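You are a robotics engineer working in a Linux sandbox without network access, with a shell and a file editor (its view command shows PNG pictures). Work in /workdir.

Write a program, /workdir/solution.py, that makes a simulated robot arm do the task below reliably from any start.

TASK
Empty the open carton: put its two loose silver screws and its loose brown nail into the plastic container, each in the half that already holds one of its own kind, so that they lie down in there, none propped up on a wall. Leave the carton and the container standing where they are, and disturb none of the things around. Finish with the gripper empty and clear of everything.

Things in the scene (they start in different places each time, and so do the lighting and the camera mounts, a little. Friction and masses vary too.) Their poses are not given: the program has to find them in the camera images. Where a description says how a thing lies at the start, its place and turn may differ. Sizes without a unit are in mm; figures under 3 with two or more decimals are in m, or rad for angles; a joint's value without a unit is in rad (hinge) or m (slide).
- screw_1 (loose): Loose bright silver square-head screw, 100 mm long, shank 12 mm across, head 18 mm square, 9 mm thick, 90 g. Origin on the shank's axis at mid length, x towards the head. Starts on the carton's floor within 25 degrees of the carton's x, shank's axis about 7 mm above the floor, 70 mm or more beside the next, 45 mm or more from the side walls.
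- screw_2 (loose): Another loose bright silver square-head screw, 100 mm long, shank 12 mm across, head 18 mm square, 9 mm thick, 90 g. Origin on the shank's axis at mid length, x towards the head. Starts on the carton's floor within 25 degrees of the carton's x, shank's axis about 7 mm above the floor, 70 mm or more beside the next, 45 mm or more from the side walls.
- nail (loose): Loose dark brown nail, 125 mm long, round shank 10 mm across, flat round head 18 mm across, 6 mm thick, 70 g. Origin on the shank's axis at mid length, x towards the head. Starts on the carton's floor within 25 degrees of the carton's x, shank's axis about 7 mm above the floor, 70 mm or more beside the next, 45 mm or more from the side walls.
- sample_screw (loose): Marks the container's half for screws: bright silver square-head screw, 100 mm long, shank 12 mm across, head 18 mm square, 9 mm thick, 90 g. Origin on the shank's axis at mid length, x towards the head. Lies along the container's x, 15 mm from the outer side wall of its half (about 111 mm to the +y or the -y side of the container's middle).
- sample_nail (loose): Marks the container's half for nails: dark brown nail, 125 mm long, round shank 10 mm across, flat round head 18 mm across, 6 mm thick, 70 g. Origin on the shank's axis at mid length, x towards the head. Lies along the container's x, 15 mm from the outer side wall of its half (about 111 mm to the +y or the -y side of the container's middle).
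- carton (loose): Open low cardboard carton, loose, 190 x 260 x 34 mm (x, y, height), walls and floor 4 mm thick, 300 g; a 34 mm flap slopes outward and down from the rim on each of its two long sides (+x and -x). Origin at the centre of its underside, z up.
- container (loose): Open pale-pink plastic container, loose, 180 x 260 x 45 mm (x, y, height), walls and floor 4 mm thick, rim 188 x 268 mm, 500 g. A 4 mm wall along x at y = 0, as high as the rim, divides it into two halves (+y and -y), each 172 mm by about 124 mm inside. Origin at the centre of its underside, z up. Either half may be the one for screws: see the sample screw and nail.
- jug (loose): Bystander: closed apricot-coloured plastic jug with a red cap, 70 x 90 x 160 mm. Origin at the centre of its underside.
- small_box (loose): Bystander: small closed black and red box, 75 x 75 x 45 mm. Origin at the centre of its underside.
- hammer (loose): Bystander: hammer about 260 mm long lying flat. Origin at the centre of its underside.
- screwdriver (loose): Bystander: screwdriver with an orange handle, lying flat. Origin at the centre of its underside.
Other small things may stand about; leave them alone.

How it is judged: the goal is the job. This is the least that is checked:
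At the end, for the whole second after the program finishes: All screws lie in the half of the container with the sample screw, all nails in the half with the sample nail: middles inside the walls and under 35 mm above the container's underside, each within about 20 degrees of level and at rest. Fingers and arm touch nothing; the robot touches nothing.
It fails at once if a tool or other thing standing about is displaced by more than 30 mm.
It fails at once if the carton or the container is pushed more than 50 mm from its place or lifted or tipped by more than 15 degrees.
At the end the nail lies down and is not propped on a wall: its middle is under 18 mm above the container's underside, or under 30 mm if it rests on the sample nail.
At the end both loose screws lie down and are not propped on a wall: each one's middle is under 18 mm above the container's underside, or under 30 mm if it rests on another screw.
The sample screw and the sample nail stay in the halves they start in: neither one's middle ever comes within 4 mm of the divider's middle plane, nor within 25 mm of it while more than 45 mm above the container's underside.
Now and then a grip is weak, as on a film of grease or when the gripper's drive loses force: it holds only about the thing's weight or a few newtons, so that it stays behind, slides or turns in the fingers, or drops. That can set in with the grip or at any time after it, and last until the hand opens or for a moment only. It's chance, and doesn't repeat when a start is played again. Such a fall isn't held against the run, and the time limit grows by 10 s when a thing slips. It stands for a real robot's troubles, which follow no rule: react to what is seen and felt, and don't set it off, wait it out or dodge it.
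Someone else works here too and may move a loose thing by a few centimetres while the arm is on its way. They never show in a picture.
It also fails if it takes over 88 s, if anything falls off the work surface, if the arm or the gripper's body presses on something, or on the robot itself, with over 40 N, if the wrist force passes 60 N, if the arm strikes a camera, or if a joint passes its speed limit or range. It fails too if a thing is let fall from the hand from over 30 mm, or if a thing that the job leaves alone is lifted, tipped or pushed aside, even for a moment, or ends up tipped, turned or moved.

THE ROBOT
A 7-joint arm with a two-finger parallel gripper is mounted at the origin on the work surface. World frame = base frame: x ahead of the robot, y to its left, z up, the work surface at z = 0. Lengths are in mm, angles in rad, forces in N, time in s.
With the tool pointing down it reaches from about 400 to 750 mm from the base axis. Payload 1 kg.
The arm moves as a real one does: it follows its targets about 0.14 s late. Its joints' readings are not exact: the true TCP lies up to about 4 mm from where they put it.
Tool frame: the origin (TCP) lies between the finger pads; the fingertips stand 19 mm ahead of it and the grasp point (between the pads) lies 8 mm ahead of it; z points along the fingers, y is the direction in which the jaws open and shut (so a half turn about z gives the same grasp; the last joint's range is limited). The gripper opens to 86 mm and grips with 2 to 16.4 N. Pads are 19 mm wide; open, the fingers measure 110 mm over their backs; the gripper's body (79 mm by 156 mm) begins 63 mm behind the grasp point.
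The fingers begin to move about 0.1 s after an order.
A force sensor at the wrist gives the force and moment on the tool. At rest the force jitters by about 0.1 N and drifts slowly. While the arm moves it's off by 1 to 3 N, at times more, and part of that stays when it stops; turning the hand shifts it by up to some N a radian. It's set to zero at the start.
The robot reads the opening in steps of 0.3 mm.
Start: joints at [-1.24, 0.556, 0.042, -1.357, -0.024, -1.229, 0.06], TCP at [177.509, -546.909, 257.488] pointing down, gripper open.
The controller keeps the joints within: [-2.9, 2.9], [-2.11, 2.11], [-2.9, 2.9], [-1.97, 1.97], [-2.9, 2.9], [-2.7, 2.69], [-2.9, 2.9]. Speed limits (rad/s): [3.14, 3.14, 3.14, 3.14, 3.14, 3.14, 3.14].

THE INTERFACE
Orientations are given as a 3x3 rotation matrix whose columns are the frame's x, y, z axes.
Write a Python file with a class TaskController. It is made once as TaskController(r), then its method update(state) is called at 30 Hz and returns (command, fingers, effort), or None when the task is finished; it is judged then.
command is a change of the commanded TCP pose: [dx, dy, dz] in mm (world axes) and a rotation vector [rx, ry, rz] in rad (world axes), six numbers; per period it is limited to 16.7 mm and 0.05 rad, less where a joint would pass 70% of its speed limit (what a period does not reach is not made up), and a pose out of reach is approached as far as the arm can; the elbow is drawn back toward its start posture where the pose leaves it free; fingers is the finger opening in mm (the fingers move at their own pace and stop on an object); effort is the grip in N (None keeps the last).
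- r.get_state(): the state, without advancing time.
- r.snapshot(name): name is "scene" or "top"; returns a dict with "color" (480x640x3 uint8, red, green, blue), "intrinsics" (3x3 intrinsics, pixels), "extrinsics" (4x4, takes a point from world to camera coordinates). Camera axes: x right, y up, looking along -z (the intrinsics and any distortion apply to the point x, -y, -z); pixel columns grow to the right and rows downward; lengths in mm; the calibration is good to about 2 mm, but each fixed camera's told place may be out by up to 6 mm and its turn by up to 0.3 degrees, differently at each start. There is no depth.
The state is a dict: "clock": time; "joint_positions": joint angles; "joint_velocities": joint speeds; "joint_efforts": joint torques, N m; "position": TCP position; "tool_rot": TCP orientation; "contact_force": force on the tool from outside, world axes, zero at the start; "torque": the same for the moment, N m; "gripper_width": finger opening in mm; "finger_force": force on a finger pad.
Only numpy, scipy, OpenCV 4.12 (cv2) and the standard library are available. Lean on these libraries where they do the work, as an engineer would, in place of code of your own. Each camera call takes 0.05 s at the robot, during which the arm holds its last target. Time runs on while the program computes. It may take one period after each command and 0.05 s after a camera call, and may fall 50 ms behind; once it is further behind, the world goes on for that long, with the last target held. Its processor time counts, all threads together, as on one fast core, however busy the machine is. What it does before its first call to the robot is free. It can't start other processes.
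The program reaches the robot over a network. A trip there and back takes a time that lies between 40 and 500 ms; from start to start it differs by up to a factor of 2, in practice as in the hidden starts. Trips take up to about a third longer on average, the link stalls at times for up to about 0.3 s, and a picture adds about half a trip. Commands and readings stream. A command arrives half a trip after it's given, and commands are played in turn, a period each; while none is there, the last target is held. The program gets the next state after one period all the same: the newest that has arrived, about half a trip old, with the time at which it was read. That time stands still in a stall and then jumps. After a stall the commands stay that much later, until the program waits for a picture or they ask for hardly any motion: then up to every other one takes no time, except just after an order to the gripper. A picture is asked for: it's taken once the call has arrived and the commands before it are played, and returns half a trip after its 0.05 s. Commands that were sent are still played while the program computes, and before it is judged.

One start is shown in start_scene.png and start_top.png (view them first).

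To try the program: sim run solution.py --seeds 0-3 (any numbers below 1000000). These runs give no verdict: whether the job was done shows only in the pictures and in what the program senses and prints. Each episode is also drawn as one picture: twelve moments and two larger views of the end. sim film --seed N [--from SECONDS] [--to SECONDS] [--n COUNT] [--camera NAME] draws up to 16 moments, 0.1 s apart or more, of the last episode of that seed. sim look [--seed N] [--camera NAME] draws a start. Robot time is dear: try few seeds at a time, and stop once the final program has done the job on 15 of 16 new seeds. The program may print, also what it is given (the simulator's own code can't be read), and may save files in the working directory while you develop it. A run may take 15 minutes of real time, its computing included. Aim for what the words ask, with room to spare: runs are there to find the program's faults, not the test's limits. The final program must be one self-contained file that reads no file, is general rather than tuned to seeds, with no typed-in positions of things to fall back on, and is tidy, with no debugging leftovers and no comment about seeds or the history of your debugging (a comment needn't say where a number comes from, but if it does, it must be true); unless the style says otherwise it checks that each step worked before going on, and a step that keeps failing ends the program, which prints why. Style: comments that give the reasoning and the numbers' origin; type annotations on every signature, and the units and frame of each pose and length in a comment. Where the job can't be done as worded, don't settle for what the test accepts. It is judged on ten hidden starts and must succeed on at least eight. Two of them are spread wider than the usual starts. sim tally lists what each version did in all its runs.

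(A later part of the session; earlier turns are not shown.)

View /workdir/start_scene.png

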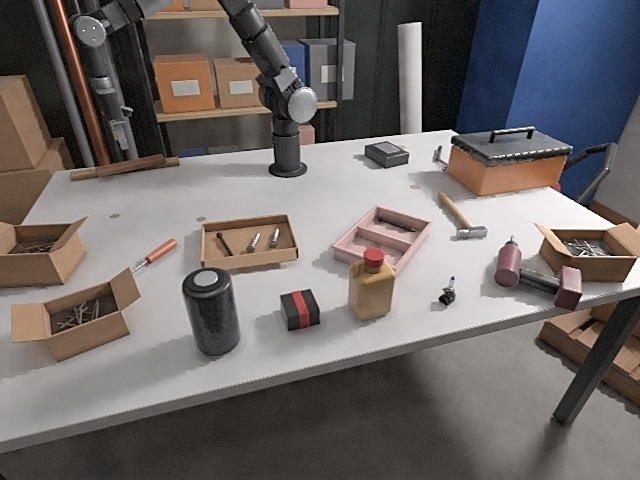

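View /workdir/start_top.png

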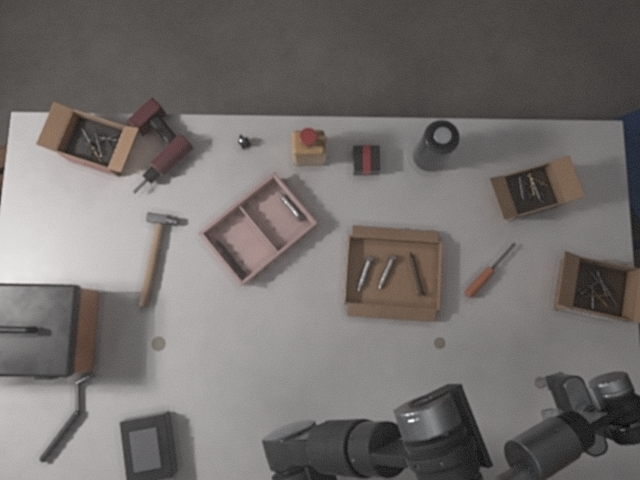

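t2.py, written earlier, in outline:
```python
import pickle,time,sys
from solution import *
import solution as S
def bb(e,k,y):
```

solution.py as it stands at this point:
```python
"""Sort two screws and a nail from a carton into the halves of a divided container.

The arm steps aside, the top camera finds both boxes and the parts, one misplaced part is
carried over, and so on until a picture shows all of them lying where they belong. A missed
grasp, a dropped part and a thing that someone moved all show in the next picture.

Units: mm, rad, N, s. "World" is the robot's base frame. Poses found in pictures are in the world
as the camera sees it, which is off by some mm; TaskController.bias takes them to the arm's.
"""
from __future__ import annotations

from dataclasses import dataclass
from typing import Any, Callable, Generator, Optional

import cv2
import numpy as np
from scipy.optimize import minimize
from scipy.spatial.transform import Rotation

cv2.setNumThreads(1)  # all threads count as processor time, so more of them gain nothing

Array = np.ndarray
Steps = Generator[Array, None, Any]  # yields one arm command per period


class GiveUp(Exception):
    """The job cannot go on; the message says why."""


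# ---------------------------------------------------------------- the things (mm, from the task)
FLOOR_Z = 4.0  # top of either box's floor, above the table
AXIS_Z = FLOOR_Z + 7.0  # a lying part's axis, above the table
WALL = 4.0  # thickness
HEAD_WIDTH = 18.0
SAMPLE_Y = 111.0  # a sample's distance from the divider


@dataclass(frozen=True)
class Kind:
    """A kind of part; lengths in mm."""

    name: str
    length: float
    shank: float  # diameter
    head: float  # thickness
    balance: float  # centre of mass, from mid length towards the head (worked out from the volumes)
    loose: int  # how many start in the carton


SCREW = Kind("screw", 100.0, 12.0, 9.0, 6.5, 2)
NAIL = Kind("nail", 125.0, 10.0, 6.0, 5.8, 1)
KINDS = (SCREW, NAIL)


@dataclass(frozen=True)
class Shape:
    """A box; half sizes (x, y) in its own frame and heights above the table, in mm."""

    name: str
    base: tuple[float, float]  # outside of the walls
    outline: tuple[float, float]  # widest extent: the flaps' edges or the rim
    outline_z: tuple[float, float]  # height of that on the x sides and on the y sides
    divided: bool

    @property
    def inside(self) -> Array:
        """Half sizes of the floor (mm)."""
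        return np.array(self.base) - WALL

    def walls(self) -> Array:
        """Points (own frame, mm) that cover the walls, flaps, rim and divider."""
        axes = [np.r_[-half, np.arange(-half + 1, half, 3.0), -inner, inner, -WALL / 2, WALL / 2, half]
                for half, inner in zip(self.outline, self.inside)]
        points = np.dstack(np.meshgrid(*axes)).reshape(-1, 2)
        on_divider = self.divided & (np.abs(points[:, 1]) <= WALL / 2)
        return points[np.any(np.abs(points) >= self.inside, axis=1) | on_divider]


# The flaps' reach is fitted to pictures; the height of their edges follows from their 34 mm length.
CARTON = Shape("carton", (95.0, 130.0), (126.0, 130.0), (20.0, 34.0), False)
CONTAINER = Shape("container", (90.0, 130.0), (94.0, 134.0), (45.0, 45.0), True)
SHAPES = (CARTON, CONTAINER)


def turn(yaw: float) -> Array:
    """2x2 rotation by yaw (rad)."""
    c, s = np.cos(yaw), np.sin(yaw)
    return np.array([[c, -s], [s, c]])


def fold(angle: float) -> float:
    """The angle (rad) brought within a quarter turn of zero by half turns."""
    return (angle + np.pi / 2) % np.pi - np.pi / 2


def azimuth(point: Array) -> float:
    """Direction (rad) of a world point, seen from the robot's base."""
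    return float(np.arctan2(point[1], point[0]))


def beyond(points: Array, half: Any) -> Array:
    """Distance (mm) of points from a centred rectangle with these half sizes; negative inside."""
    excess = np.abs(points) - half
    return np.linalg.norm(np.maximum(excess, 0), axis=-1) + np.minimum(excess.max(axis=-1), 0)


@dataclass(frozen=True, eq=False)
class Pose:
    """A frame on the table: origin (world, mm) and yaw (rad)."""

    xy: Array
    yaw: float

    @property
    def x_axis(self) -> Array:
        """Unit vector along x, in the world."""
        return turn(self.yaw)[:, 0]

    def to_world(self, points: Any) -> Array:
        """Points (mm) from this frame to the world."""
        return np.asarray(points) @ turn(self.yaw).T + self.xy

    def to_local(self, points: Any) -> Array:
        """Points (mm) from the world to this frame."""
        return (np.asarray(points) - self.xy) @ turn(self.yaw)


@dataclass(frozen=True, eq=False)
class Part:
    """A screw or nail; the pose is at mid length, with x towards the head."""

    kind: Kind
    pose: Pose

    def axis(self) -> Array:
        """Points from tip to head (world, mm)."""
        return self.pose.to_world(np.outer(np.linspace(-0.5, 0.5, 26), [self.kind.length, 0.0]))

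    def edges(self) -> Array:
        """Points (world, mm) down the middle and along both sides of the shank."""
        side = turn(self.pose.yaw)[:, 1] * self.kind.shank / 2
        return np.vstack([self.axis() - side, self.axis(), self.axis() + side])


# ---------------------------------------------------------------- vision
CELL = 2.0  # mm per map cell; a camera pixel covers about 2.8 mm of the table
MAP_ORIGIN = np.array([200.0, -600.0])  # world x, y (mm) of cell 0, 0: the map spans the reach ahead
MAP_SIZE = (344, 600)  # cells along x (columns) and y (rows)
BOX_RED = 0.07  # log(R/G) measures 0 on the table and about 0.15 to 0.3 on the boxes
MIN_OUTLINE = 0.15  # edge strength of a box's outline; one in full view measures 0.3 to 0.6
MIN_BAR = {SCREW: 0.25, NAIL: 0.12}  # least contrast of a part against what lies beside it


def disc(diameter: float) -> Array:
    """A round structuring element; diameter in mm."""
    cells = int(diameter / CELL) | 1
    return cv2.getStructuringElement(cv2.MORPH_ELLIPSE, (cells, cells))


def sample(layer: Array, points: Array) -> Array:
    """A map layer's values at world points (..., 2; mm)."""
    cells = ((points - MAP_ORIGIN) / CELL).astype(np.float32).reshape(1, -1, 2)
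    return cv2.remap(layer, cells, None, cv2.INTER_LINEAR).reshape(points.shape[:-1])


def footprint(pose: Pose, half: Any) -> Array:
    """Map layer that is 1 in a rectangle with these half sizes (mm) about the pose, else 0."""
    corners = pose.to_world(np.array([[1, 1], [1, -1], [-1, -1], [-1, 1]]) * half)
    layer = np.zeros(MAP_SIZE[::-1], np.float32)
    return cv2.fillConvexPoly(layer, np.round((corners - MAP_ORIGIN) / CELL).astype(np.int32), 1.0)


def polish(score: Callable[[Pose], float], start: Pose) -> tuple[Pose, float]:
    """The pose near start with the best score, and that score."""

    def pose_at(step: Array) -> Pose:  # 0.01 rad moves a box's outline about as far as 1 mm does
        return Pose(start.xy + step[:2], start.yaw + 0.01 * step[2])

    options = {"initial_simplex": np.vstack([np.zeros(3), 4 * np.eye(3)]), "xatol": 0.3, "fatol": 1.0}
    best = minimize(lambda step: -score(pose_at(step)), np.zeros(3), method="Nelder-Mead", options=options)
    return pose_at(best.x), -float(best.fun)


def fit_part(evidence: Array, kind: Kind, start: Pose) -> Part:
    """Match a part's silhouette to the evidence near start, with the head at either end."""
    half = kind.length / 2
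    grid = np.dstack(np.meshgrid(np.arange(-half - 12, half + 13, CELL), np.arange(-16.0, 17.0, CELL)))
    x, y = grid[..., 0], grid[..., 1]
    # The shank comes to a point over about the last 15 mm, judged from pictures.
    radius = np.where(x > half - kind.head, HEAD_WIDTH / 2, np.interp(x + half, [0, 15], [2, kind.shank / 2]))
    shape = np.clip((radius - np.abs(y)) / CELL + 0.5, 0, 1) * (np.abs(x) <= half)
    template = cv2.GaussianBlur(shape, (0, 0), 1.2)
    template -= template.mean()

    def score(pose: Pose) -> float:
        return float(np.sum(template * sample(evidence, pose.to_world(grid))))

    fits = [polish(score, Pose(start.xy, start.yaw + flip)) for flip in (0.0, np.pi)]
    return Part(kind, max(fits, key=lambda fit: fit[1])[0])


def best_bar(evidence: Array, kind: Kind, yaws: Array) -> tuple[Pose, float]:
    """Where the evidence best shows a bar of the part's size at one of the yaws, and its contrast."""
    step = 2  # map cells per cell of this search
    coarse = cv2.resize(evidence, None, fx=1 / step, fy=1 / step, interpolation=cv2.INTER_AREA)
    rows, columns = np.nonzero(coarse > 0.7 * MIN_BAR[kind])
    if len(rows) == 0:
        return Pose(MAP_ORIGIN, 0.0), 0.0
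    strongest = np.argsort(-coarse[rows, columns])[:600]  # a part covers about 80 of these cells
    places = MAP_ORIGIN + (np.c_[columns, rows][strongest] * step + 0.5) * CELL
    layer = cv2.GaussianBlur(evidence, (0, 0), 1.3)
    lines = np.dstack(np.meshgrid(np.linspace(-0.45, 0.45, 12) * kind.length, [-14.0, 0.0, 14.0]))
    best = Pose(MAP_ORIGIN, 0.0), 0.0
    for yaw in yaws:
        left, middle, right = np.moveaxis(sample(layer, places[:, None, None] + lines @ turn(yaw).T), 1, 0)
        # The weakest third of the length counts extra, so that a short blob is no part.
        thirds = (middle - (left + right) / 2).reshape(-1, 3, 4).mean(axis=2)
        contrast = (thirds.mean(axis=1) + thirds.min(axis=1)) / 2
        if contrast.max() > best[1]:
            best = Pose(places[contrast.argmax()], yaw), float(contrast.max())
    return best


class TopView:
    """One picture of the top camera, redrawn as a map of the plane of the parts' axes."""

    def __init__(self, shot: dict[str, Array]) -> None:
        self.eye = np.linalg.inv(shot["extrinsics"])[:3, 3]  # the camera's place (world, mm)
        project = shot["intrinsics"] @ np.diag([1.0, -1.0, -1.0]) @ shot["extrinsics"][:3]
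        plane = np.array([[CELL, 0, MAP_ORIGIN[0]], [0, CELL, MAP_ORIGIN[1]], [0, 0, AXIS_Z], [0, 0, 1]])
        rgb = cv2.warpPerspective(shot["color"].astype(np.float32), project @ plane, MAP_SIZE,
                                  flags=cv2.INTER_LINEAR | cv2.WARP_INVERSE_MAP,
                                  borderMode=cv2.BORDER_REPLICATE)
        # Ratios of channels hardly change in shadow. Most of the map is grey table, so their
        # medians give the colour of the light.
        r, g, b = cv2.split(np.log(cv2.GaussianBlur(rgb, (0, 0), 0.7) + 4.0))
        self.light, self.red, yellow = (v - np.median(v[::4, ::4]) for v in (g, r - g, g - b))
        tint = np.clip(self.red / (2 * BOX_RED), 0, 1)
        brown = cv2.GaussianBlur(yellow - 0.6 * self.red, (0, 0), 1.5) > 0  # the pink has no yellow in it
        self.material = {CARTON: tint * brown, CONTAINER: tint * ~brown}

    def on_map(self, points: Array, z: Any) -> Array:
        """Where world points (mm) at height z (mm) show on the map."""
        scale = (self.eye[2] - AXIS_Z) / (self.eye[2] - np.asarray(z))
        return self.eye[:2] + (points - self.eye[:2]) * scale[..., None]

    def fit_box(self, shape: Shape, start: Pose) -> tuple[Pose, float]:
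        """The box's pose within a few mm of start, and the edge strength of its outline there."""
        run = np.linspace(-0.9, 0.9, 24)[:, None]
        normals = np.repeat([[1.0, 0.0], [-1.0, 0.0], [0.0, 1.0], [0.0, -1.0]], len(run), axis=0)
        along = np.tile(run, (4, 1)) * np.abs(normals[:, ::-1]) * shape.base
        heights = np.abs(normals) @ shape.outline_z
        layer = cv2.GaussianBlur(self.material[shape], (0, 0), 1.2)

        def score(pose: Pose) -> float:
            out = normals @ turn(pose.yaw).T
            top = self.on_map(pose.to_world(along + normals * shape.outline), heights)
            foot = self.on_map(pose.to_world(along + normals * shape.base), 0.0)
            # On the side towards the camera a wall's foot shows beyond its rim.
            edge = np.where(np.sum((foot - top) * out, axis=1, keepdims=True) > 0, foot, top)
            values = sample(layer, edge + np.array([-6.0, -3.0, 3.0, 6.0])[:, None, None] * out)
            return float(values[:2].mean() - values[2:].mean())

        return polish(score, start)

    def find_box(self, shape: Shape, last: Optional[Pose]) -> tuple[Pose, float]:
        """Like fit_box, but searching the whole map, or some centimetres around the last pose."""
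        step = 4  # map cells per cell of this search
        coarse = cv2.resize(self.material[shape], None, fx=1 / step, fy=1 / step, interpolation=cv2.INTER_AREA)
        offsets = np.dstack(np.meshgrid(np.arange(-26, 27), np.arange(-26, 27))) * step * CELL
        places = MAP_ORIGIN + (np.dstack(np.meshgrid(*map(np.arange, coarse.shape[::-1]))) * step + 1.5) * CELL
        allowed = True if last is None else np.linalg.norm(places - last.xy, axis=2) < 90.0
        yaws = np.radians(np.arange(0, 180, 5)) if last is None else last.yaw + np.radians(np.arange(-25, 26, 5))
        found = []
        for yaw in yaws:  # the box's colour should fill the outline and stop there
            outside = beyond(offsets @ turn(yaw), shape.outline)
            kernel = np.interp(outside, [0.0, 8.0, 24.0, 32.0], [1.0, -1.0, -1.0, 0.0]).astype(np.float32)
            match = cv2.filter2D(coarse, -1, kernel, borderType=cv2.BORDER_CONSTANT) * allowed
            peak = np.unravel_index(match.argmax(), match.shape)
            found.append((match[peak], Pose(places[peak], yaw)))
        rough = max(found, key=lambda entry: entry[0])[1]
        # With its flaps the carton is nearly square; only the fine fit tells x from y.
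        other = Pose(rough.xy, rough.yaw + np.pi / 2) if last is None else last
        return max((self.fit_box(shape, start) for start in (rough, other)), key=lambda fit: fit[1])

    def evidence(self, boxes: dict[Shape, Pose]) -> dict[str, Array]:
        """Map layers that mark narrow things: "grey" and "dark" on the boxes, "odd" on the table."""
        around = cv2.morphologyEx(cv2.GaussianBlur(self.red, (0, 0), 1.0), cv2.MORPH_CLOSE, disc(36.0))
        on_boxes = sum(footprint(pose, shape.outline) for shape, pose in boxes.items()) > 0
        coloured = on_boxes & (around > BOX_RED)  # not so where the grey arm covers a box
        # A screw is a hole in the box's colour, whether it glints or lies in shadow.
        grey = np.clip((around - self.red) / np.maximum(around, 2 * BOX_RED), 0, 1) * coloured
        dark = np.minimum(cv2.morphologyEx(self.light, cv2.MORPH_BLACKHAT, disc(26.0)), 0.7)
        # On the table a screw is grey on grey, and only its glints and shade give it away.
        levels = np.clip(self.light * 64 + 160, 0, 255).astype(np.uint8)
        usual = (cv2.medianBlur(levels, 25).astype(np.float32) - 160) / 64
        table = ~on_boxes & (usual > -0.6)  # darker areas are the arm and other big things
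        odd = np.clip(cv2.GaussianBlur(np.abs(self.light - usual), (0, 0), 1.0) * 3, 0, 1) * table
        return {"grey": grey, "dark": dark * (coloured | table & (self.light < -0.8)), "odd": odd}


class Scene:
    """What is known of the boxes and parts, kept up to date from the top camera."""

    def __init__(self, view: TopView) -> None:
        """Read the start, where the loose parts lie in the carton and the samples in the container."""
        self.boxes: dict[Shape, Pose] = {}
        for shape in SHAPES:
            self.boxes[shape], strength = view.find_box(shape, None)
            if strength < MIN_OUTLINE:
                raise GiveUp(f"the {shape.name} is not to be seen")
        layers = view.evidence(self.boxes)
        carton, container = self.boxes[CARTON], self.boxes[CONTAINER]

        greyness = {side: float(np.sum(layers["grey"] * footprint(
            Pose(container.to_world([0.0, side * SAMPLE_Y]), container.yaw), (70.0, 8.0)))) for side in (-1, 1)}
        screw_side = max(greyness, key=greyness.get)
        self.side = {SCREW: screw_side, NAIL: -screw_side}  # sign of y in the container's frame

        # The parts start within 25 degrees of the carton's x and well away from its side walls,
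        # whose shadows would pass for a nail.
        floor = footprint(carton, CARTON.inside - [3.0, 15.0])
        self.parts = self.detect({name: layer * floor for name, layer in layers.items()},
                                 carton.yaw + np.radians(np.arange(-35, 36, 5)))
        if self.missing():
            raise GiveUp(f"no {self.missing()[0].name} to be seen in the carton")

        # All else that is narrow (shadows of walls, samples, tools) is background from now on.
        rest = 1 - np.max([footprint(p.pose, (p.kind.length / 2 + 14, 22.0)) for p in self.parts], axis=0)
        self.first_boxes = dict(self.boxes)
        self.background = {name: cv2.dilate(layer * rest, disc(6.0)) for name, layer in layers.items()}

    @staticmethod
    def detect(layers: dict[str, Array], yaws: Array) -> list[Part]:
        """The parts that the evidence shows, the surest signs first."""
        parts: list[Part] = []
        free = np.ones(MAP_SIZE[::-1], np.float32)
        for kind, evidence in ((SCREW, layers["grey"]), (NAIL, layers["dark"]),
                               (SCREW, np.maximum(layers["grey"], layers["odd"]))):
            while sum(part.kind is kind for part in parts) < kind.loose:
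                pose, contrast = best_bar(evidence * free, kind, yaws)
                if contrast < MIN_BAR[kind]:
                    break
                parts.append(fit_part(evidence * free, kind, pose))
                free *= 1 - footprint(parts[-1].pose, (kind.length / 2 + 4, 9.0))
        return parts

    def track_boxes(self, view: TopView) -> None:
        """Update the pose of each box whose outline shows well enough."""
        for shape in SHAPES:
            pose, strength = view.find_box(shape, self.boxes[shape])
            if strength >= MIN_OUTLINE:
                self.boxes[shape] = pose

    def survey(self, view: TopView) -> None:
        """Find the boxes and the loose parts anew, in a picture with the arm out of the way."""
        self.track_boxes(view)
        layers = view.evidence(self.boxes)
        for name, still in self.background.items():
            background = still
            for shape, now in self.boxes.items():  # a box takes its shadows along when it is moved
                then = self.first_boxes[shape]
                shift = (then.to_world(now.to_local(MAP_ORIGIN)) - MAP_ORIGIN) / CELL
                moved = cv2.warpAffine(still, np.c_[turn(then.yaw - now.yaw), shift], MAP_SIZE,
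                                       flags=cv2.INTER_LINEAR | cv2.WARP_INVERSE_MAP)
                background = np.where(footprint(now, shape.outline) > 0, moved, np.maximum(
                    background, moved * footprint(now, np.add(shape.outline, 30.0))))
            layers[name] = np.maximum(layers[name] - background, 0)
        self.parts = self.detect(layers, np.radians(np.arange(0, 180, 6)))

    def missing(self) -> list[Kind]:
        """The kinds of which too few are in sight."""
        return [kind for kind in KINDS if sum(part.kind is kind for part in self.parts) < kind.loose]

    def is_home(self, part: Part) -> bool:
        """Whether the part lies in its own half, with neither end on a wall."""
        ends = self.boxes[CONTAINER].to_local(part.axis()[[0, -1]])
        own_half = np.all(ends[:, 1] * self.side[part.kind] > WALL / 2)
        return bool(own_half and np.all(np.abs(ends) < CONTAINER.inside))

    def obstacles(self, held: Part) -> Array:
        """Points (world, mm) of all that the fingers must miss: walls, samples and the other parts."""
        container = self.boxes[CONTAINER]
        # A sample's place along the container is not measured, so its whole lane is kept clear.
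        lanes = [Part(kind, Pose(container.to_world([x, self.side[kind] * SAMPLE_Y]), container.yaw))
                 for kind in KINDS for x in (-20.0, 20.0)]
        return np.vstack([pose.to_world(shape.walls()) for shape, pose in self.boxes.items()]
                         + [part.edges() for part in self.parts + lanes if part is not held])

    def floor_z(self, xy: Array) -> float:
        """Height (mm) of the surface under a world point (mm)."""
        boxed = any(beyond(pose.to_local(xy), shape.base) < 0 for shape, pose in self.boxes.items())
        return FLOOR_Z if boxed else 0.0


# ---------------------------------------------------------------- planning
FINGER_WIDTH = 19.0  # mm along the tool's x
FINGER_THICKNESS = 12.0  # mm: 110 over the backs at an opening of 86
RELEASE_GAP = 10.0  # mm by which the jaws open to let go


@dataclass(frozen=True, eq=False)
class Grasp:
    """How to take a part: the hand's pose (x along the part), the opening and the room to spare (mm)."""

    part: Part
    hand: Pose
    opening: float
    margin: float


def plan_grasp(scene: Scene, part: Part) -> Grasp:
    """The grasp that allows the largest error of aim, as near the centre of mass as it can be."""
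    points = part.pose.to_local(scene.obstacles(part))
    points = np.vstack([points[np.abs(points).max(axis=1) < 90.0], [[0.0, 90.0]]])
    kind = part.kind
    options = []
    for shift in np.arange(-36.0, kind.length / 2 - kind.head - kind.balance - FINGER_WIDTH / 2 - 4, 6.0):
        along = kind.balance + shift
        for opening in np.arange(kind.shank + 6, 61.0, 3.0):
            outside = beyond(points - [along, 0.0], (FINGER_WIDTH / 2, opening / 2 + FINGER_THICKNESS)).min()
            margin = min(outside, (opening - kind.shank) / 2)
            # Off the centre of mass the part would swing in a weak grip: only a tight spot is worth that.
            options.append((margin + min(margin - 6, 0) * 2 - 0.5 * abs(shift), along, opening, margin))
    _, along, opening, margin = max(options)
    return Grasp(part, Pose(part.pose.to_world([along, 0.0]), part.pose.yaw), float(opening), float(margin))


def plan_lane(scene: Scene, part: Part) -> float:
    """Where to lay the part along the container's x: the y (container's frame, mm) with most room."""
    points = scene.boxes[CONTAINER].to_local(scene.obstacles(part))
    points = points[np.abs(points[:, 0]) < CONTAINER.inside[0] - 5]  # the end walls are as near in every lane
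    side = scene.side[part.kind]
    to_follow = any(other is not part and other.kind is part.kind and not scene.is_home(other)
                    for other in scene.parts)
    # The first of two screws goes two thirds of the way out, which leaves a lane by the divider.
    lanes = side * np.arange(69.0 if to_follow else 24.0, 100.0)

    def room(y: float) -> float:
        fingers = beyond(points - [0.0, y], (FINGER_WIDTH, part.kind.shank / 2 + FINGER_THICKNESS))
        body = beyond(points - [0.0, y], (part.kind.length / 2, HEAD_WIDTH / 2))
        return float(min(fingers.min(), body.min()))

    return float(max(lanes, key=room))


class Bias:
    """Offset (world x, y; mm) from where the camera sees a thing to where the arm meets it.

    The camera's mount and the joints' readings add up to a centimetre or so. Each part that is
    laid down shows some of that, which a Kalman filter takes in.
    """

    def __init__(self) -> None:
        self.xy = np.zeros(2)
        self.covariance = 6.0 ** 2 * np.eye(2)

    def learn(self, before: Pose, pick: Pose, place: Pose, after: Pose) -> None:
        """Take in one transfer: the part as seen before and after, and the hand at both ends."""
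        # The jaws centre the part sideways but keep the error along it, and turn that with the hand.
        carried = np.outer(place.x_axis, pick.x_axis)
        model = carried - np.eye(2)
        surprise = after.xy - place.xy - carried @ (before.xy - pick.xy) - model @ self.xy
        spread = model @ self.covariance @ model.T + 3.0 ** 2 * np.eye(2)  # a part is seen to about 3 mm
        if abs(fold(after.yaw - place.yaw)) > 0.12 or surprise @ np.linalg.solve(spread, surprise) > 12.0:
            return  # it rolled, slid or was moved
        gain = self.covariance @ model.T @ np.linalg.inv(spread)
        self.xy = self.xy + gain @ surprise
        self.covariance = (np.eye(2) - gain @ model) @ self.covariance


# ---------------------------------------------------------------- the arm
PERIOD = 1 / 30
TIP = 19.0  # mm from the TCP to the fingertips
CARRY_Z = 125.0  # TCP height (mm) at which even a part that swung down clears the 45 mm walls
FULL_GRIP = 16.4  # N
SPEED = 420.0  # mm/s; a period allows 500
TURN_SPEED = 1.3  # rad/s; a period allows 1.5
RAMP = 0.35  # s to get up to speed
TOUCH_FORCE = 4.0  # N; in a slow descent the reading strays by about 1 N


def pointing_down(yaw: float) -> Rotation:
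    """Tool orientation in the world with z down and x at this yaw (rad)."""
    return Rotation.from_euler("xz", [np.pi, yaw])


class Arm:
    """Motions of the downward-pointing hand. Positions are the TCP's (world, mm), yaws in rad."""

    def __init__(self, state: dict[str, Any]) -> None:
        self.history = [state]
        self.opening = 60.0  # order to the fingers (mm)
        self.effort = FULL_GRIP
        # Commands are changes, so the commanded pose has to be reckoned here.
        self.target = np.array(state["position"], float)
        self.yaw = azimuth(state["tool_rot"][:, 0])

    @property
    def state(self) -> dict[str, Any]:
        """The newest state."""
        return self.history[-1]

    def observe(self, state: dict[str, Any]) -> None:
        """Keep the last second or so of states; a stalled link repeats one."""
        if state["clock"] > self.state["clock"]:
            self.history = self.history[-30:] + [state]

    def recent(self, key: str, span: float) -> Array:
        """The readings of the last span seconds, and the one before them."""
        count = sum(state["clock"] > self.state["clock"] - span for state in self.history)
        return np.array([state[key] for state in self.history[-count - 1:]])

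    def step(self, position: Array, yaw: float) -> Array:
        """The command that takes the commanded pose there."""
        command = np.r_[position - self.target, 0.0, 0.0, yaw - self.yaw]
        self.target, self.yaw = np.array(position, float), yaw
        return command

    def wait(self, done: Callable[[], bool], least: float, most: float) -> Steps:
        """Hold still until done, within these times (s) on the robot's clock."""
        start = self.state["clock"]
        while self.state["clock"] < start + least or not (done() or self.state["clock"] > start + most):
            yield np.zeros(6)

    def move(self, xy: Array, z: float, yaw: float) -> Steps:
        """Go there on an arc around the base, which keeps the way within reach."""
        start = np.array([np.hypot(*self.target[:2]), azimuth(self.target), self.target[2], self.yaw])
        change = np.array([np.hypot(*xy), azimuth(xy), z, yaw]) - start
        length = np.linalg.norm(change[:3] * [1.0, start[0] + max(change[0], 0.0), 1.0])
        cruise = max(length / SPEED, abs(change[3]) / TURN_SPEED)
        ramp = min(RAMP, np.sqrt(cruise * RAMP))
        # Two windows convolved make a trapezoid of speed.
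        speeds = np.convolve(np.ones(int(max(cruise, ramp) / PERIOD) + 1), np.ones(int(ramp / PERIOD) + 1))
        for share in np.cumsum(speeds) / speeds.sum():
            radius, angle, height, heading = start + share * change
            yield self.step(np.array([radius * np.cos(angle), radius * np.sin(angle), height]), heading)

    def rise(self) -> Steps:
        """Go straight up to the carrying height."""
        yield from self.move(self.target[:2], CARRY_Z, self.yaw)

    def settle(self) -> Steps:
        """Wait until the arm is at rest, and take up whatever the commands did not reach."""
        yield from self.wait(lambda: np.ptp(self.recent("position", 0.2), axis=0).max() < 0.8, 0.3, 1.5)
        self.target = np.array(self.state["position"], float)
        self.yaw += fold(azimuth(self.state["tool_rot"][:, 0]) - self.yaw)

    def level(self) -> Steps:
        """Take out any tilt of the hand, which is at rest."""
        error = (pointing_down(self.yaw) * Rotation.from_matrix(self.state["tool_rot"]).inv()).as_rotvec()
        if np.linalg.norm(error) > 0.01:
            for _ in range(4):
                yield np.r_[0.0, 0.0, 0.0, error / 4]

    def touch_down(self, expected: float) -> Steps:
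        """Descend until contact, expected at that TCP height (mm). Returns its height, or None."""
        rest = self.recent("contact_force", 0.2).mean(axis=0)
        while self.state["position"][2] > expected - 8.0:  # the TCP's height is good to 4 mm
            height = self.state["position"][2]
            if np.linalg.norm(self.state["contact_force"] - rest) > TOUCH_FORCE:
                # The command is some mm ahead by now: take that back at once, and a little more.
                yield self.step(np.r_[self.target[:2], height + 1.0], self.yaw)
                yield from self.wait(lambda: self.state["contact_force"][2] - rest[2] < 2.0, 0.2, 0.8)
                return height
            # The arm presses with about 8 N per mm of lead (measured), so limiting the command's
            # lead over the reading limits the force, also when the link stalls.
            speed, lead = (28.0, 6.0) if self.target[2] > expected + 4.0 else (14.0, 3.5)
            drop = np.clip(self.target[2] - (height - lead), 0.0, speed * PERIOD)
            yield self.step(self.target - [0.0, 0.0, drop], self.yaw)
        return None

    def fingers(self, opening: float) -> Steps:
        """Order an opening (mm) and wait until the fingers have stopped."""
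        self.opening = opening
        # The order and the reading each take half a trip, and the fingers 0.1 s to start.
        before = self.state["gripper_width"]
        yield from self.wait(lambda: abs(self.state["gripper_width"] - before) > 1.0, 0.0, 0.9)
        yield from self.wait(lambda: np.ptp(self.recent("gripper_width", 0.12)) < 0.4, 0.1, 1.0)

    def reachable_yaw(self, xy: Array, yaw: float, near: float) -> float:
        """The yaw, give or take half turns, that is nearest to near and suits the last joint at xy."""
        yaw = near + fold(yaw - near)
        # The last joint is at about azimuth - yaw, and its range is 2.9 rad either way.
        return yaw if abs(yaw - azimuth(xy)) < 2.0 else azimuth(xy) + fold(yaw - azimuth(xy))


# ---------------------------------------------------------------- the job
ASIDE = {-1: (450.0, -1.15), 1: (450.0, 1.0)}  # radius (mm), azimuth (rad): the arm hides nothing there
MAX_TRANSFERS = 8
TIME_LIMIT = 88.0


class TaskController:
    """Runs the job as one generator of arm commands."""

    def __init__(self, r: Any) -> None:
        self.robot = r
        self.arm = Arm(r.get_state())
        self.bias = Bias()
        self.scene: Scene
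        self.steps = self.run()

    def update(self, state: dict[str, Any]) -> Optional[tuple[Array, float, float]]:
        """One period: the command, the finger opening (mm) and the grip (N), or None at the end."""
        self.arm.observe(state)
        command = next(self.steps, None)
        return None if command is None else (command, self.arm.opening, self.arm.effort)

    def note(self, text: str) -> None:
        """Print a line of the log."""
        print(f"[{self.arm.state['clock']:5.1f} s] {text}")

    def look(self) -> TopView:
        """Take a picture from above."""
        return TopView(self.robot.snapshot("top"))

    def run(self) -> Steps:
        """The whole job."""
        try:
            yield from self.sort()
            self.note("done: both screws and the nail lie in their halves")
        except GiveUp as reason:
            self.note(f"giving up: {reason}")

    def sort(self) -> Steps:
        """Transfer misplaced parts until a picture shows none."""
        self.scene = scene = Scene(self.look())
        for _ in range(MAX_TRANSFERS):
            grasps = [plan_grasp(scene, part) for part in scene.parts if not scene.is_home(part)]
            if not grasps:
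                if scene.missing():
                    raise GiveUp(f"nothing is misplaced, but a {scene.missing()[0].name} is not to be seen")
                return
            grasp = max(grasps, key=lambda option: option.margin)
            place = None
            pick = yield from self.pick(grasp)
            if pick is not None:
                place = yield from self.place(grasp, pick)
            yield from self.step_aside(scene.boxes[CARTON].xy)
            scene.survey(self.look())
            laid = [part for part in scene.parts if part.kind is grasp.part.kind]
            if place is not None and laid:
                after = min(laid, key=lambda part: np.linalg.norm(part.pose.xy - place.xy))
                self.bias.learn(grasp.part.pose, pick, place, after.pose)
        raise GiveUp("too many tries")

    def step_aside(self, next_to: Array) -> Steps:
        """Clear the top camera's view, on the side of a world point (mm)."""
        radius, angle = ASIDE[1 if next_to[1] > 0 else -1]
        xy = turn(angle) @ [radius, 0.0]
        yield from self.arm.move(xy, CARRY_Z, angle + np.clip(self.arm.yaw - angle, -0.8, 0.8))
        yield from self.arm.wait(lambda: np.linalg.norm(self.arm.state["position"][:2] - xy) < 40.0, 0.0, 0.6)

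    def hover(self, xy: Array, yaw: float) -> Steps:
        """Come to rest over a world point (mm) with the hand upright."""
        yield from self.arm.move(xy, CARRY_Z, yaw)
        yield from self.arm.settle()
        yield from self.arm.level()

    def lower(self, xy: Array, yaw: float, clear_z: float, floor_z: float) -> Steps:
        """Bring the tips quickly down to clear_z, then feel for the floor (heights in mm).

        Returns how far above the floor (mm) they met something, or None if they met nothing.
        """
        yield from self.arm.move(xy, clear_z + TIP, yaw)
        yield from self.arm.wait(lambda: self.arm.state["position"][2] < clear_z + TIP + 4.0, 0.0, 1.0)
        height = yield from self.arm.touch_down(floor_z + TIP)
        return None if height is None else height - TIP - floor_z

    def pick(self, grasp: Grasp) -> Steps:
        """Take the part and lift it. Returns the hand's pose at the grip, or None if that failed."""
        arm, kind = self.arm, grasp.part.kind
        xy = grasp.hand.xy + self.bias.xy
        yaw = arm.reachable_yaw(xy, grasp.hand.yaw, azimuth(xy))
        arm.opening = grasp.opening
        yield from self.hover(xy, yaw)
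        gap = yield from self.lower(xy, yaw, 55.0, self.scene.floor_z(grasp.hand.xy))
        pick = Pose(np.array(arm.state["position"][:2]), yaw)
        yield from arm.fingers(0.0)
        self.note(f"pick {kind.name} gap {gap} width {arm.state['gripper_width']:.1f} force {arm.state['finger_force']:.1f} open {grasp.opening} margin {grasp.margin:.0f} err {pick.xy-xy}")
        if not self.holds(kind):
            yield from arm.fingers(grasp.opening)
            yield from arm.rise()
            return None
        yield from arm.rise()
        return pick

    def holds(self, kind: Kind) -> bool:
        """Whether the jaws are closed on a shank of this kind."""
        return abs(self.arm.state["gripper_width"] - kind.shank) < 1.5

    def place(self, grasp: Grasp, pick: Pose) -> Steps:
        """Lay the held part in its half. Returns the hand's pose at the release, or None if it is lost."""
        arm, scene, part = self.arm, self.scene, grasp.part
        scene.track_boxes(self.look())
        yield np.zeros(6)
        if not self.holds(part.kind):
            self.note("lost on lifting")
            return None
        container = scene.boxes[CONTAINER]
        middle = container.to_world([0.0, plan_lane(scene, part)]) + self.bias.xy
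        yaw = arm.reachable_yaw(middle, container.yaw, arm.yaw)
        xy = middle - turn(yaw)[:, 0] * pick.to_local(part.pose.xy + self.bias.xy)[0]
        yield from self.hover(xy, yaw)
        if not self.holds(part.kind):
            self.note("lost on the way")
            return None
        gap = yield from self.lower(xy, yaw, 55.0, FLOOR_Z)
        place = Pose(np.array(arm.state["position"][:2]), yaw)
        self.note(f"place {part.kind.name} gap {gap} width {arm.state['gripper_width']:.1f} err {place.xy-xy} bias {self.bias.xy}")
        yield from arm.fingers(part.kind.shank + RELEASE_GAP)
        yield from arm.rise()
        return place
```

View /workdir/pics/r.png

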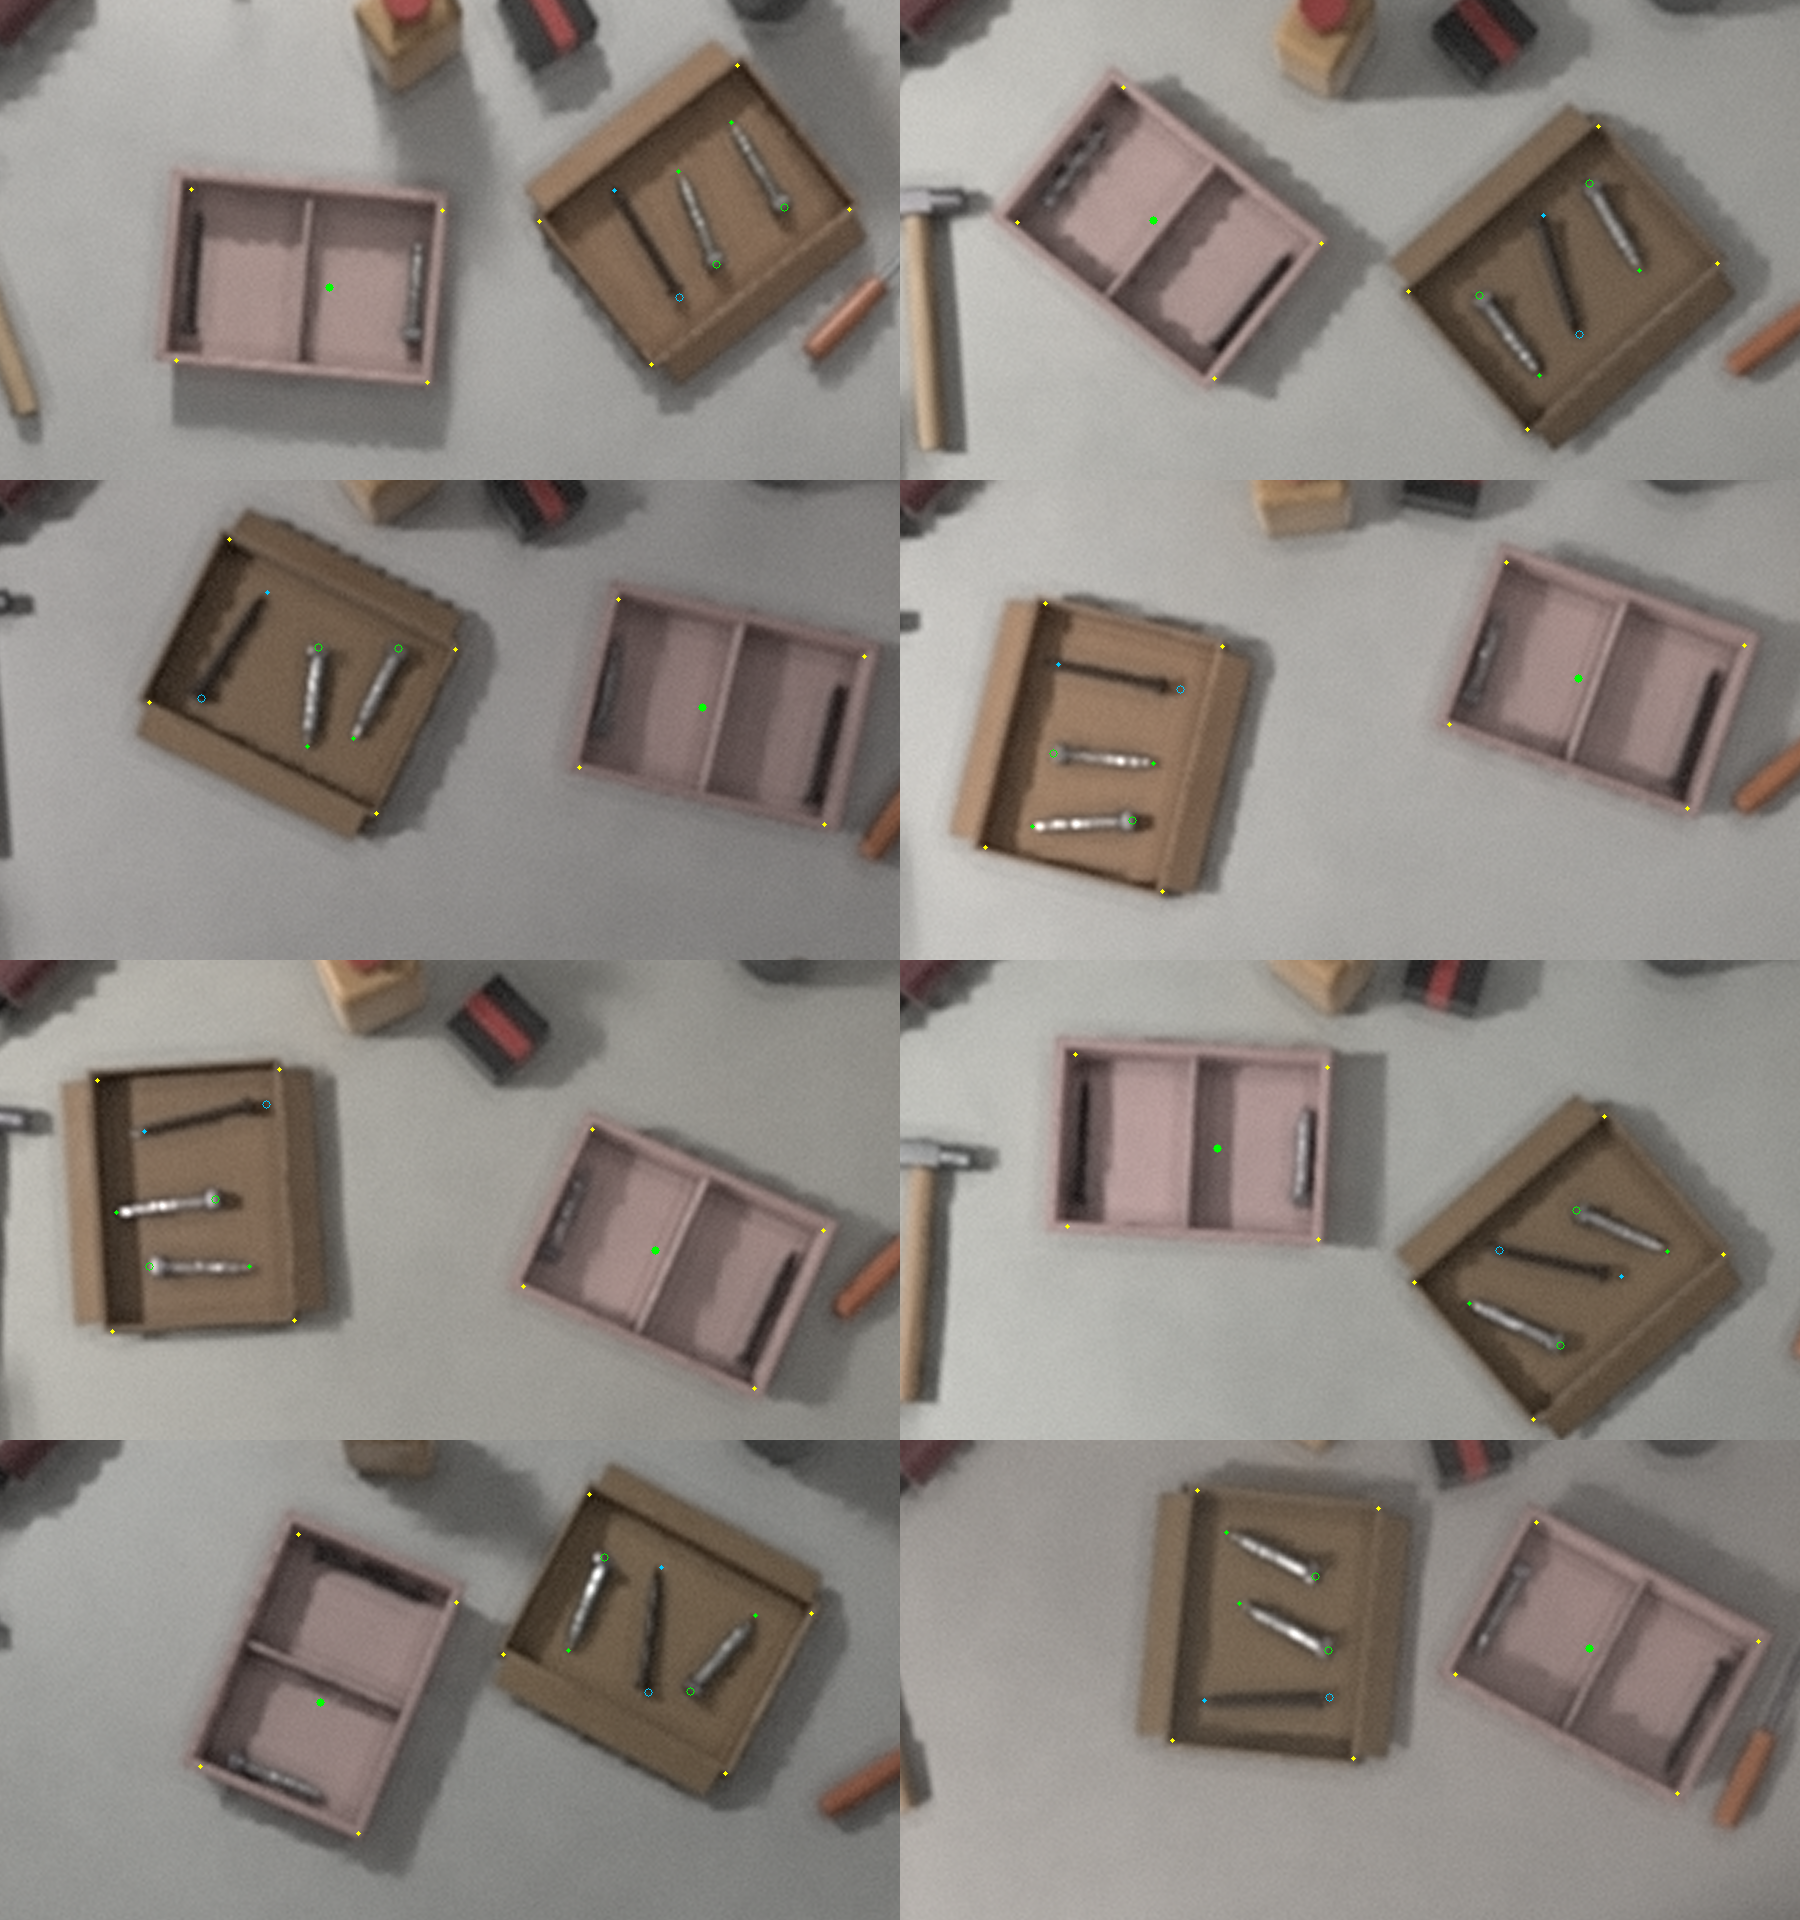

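```bash
cd /workdir; cat > t3.py <<'E'
from t2 import *
S.best_bar=ob
ims=[]
for d in D:
    v=TopView(d['top']); sc=Scene(v); p=[p for p in sc.parts if p.kind is NAIL][0]
    g=np.dstack(np.meshgrid(np.arange(-90,90,.4),np.arange(-24,24,.4))); w=p.pose.to_world(g)
    sm=lambda l:np.vstack([sample(l,w[i:i+30]) for i in range(0,120,30)])
    L=sm(v.light); R=sm(v.red); m=np.median(L[55:65,120:330]+R[55:65,120:330])
    row=[(L+R-m+.2)*220,(R-.1)*700,sm(v.evidence(sc.boxes)['dark'])*360]
    for r in row: r[:,[69,381]]=255
    ims.append(np.hstack(row))
cv2.imwrite('pics/r.png',np.vstack(ims).clip(0,255).astype(np.uint8))
E
python3 t3.py
```

View /workdir/pics/r.png

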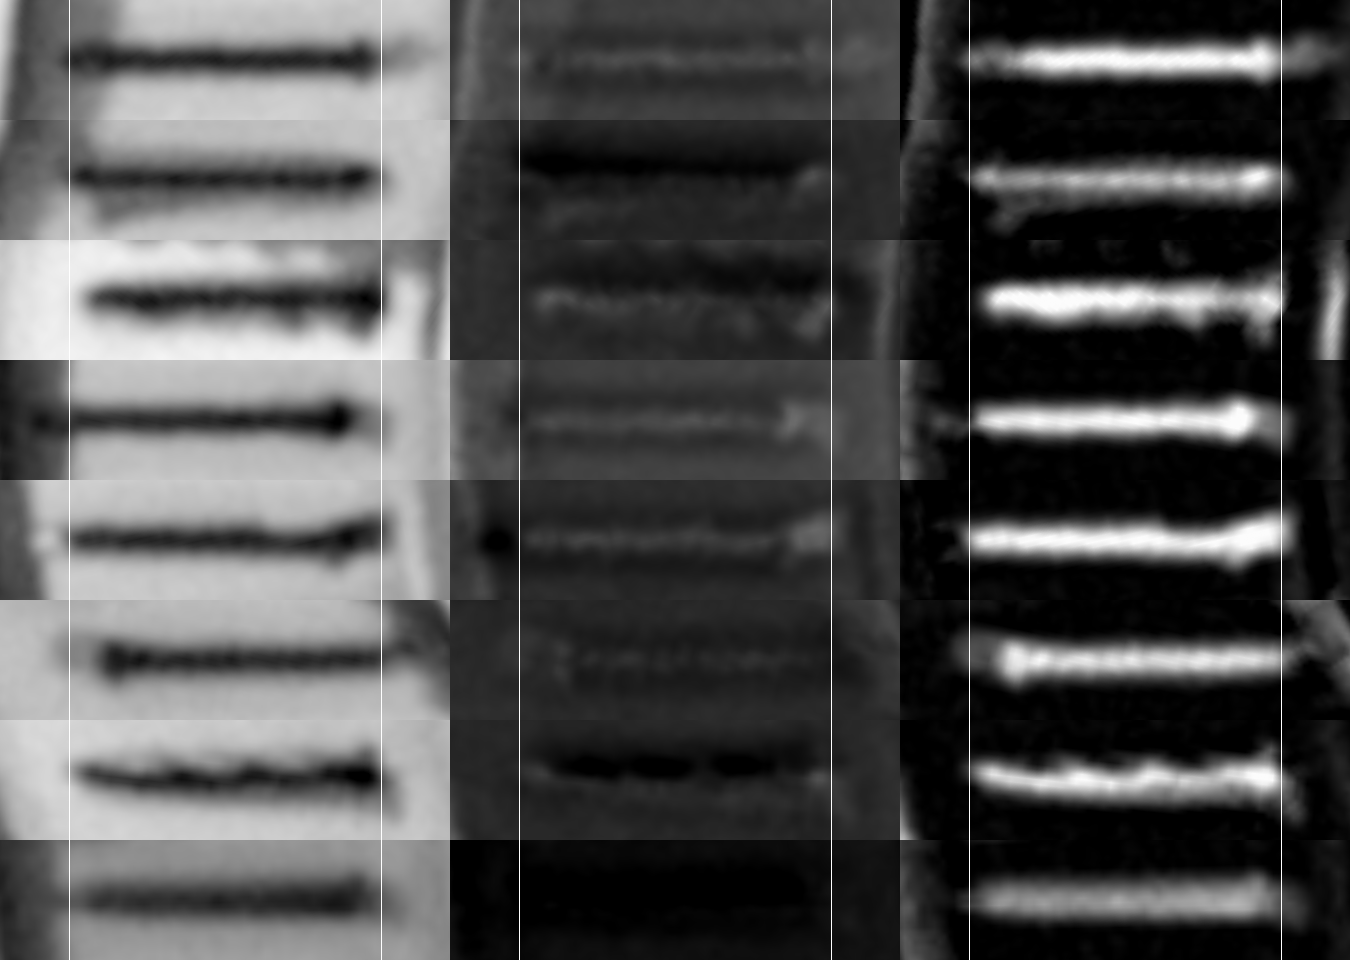

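```bash
cd /workdir; python3 - <<'E'
s=open('solution.py').read()
s=s.replace('''    fits = [polish(score, Pose(start.xy, start.yaw + flip)) for flip in (0.0, np.pi)]
''','''    fits = []
    for yaw in (start.yaw, start.yaw + np.pi):
        slid = [Pose(start.to_world([shift, 0.0]), yaw) for shift in np.arange(-24.0, 25.0, 3.0)]
        fits.append(polish(score, max(slid, key=score)))
''')
s=s.replace('''    @staticmethod
    def detect(layers: dict[str, Array], yaws: Array)''','''    @staticmethod
    def detect(view: TopView, layers: dict[str, Array], yaws: Array)''')
s=s.replace("self.detect({name","self.detect(view, {name").replace("self.detect(layers,","self.detect(view, layers,")
s=s.replace('''                parts.append(fit_part(evidence * free, kind, pose))
''','''                part = fit_part(evidence * free, kind, pose)
                if kind is NAIL:  # its shadow lengthens it, but is less dark than the nail itself
                    part = fit_part(view.as_dark_as(part.axis()), kind, part.pose)
                parts.append(part)
''')
s=s.replace('''    def evidence(self, boxes''','''    def as_dark_as(self, points: Array) -> Array:
        """Map layer: 1 where it is as dark as at these world points (mm), 0 from 50 % brighter on."""
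        level = self.light + self.red  # shadows on the boxes are lightest in the red channel
        return np.clip(1 - (level - float(np.median(sample(level, points)))) / 0.4, 0, 1.2)

    def evidence(self, boxes''')
open('solution.py','w').write(s)
E
python3 t3.py
cat > tail.py <<'E'

# ---- development wrapper
import pickle as _pk, os as _os
np.set_printoptions(precision=1,suppress=True)
_Base=TaskController
class _R:
    def __init__(s,r,c): s.r=r; s.c=c
    def get_state(s): return s.r.get_state()
    def snapshot(s,n):
        x=s.r.snapshot(n); s.c.shots.append((n,s.r.get_state(),x)); return x
class TaskController(_Base):
    def __init__(s,r):
        s.shots=[]; s.log=[]; s.notes=[]; super().__init__(_R(r,s))
    def note(s,t): s.notes.append(t); super().note(t)
    def update(s,st):
        try: o=super().update(st)
        except Exception:
            import traceback; print(traceback.format_exc()); o=None
        s.log.append((st,s.arm.target.copy(),s.arm.opening))
        if o is None or st['clock']>86.5 and not hasattr(s,'fn'):
            if not hasattr(s,'fn'): s.fn=f"runs/{len(_os.listdir('runs')):03d}.pkl"
            _pk.dump((s.shots,s.log,s.notes),open(s.fn,'wb')); print(s.fn)
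        return o
E
mkdir -p runs; cat solution.py tail.py > dev.py; sim run dev.py --seeds 0
```

View /workdir/pics/r.png

```text
seed 0: ran (71.88 s, 0.78 s of it while the program computed)
  peaks (forces smoothed over 0.04 s; joint_speed as a share of its limit): {'wrist_N': 13.71, 'joint_speed': 0.54}
  printed:
    [  7.8 s] pick screw gap 2.0715094654019346 width 11.4 force 16.4 open 51.0 margin 20 err [0.4 0.6]
    [ 11.4 s] lost on the way
    [ 21.1 s] pick screw gap 2.0999066789648673 width 11.4 force 16.4 open 60.0 margin 23 err [0.4 0.2]
    [ 29.1 s] place screw gap 2.6412919337297716 width 11.4 err [ 1.  -0.6] bias [0. 0.]
    [ 39.7 s] pick nail gap 2.3280132970915837 width 9.3 force 16.4 open 46.0 margin 18 err [0.3 0.2]
    [ 48.2 s] place nail gap 2.7553947063103017 width 9.3 err [ 1.3 -1.1] bias [-1.4 -2.6]
    [ 58.6 s] pick screw gap 1.869166393568399 width 11.4 force 16.3 open 42.0 margin 14 err [0.2 0.4]
    [ 66.4 s] place screw gap 3.0849003887263144 width 11.4 err [ 0.7 -0.7] bias [-1.4 -2.6]
    [ 70.1 s] done: both screws and the nail lie in their halves
    runs/000.pkl
seed 0 drawn, picture: /workdir/pics/film_10_0.png
1 run
```

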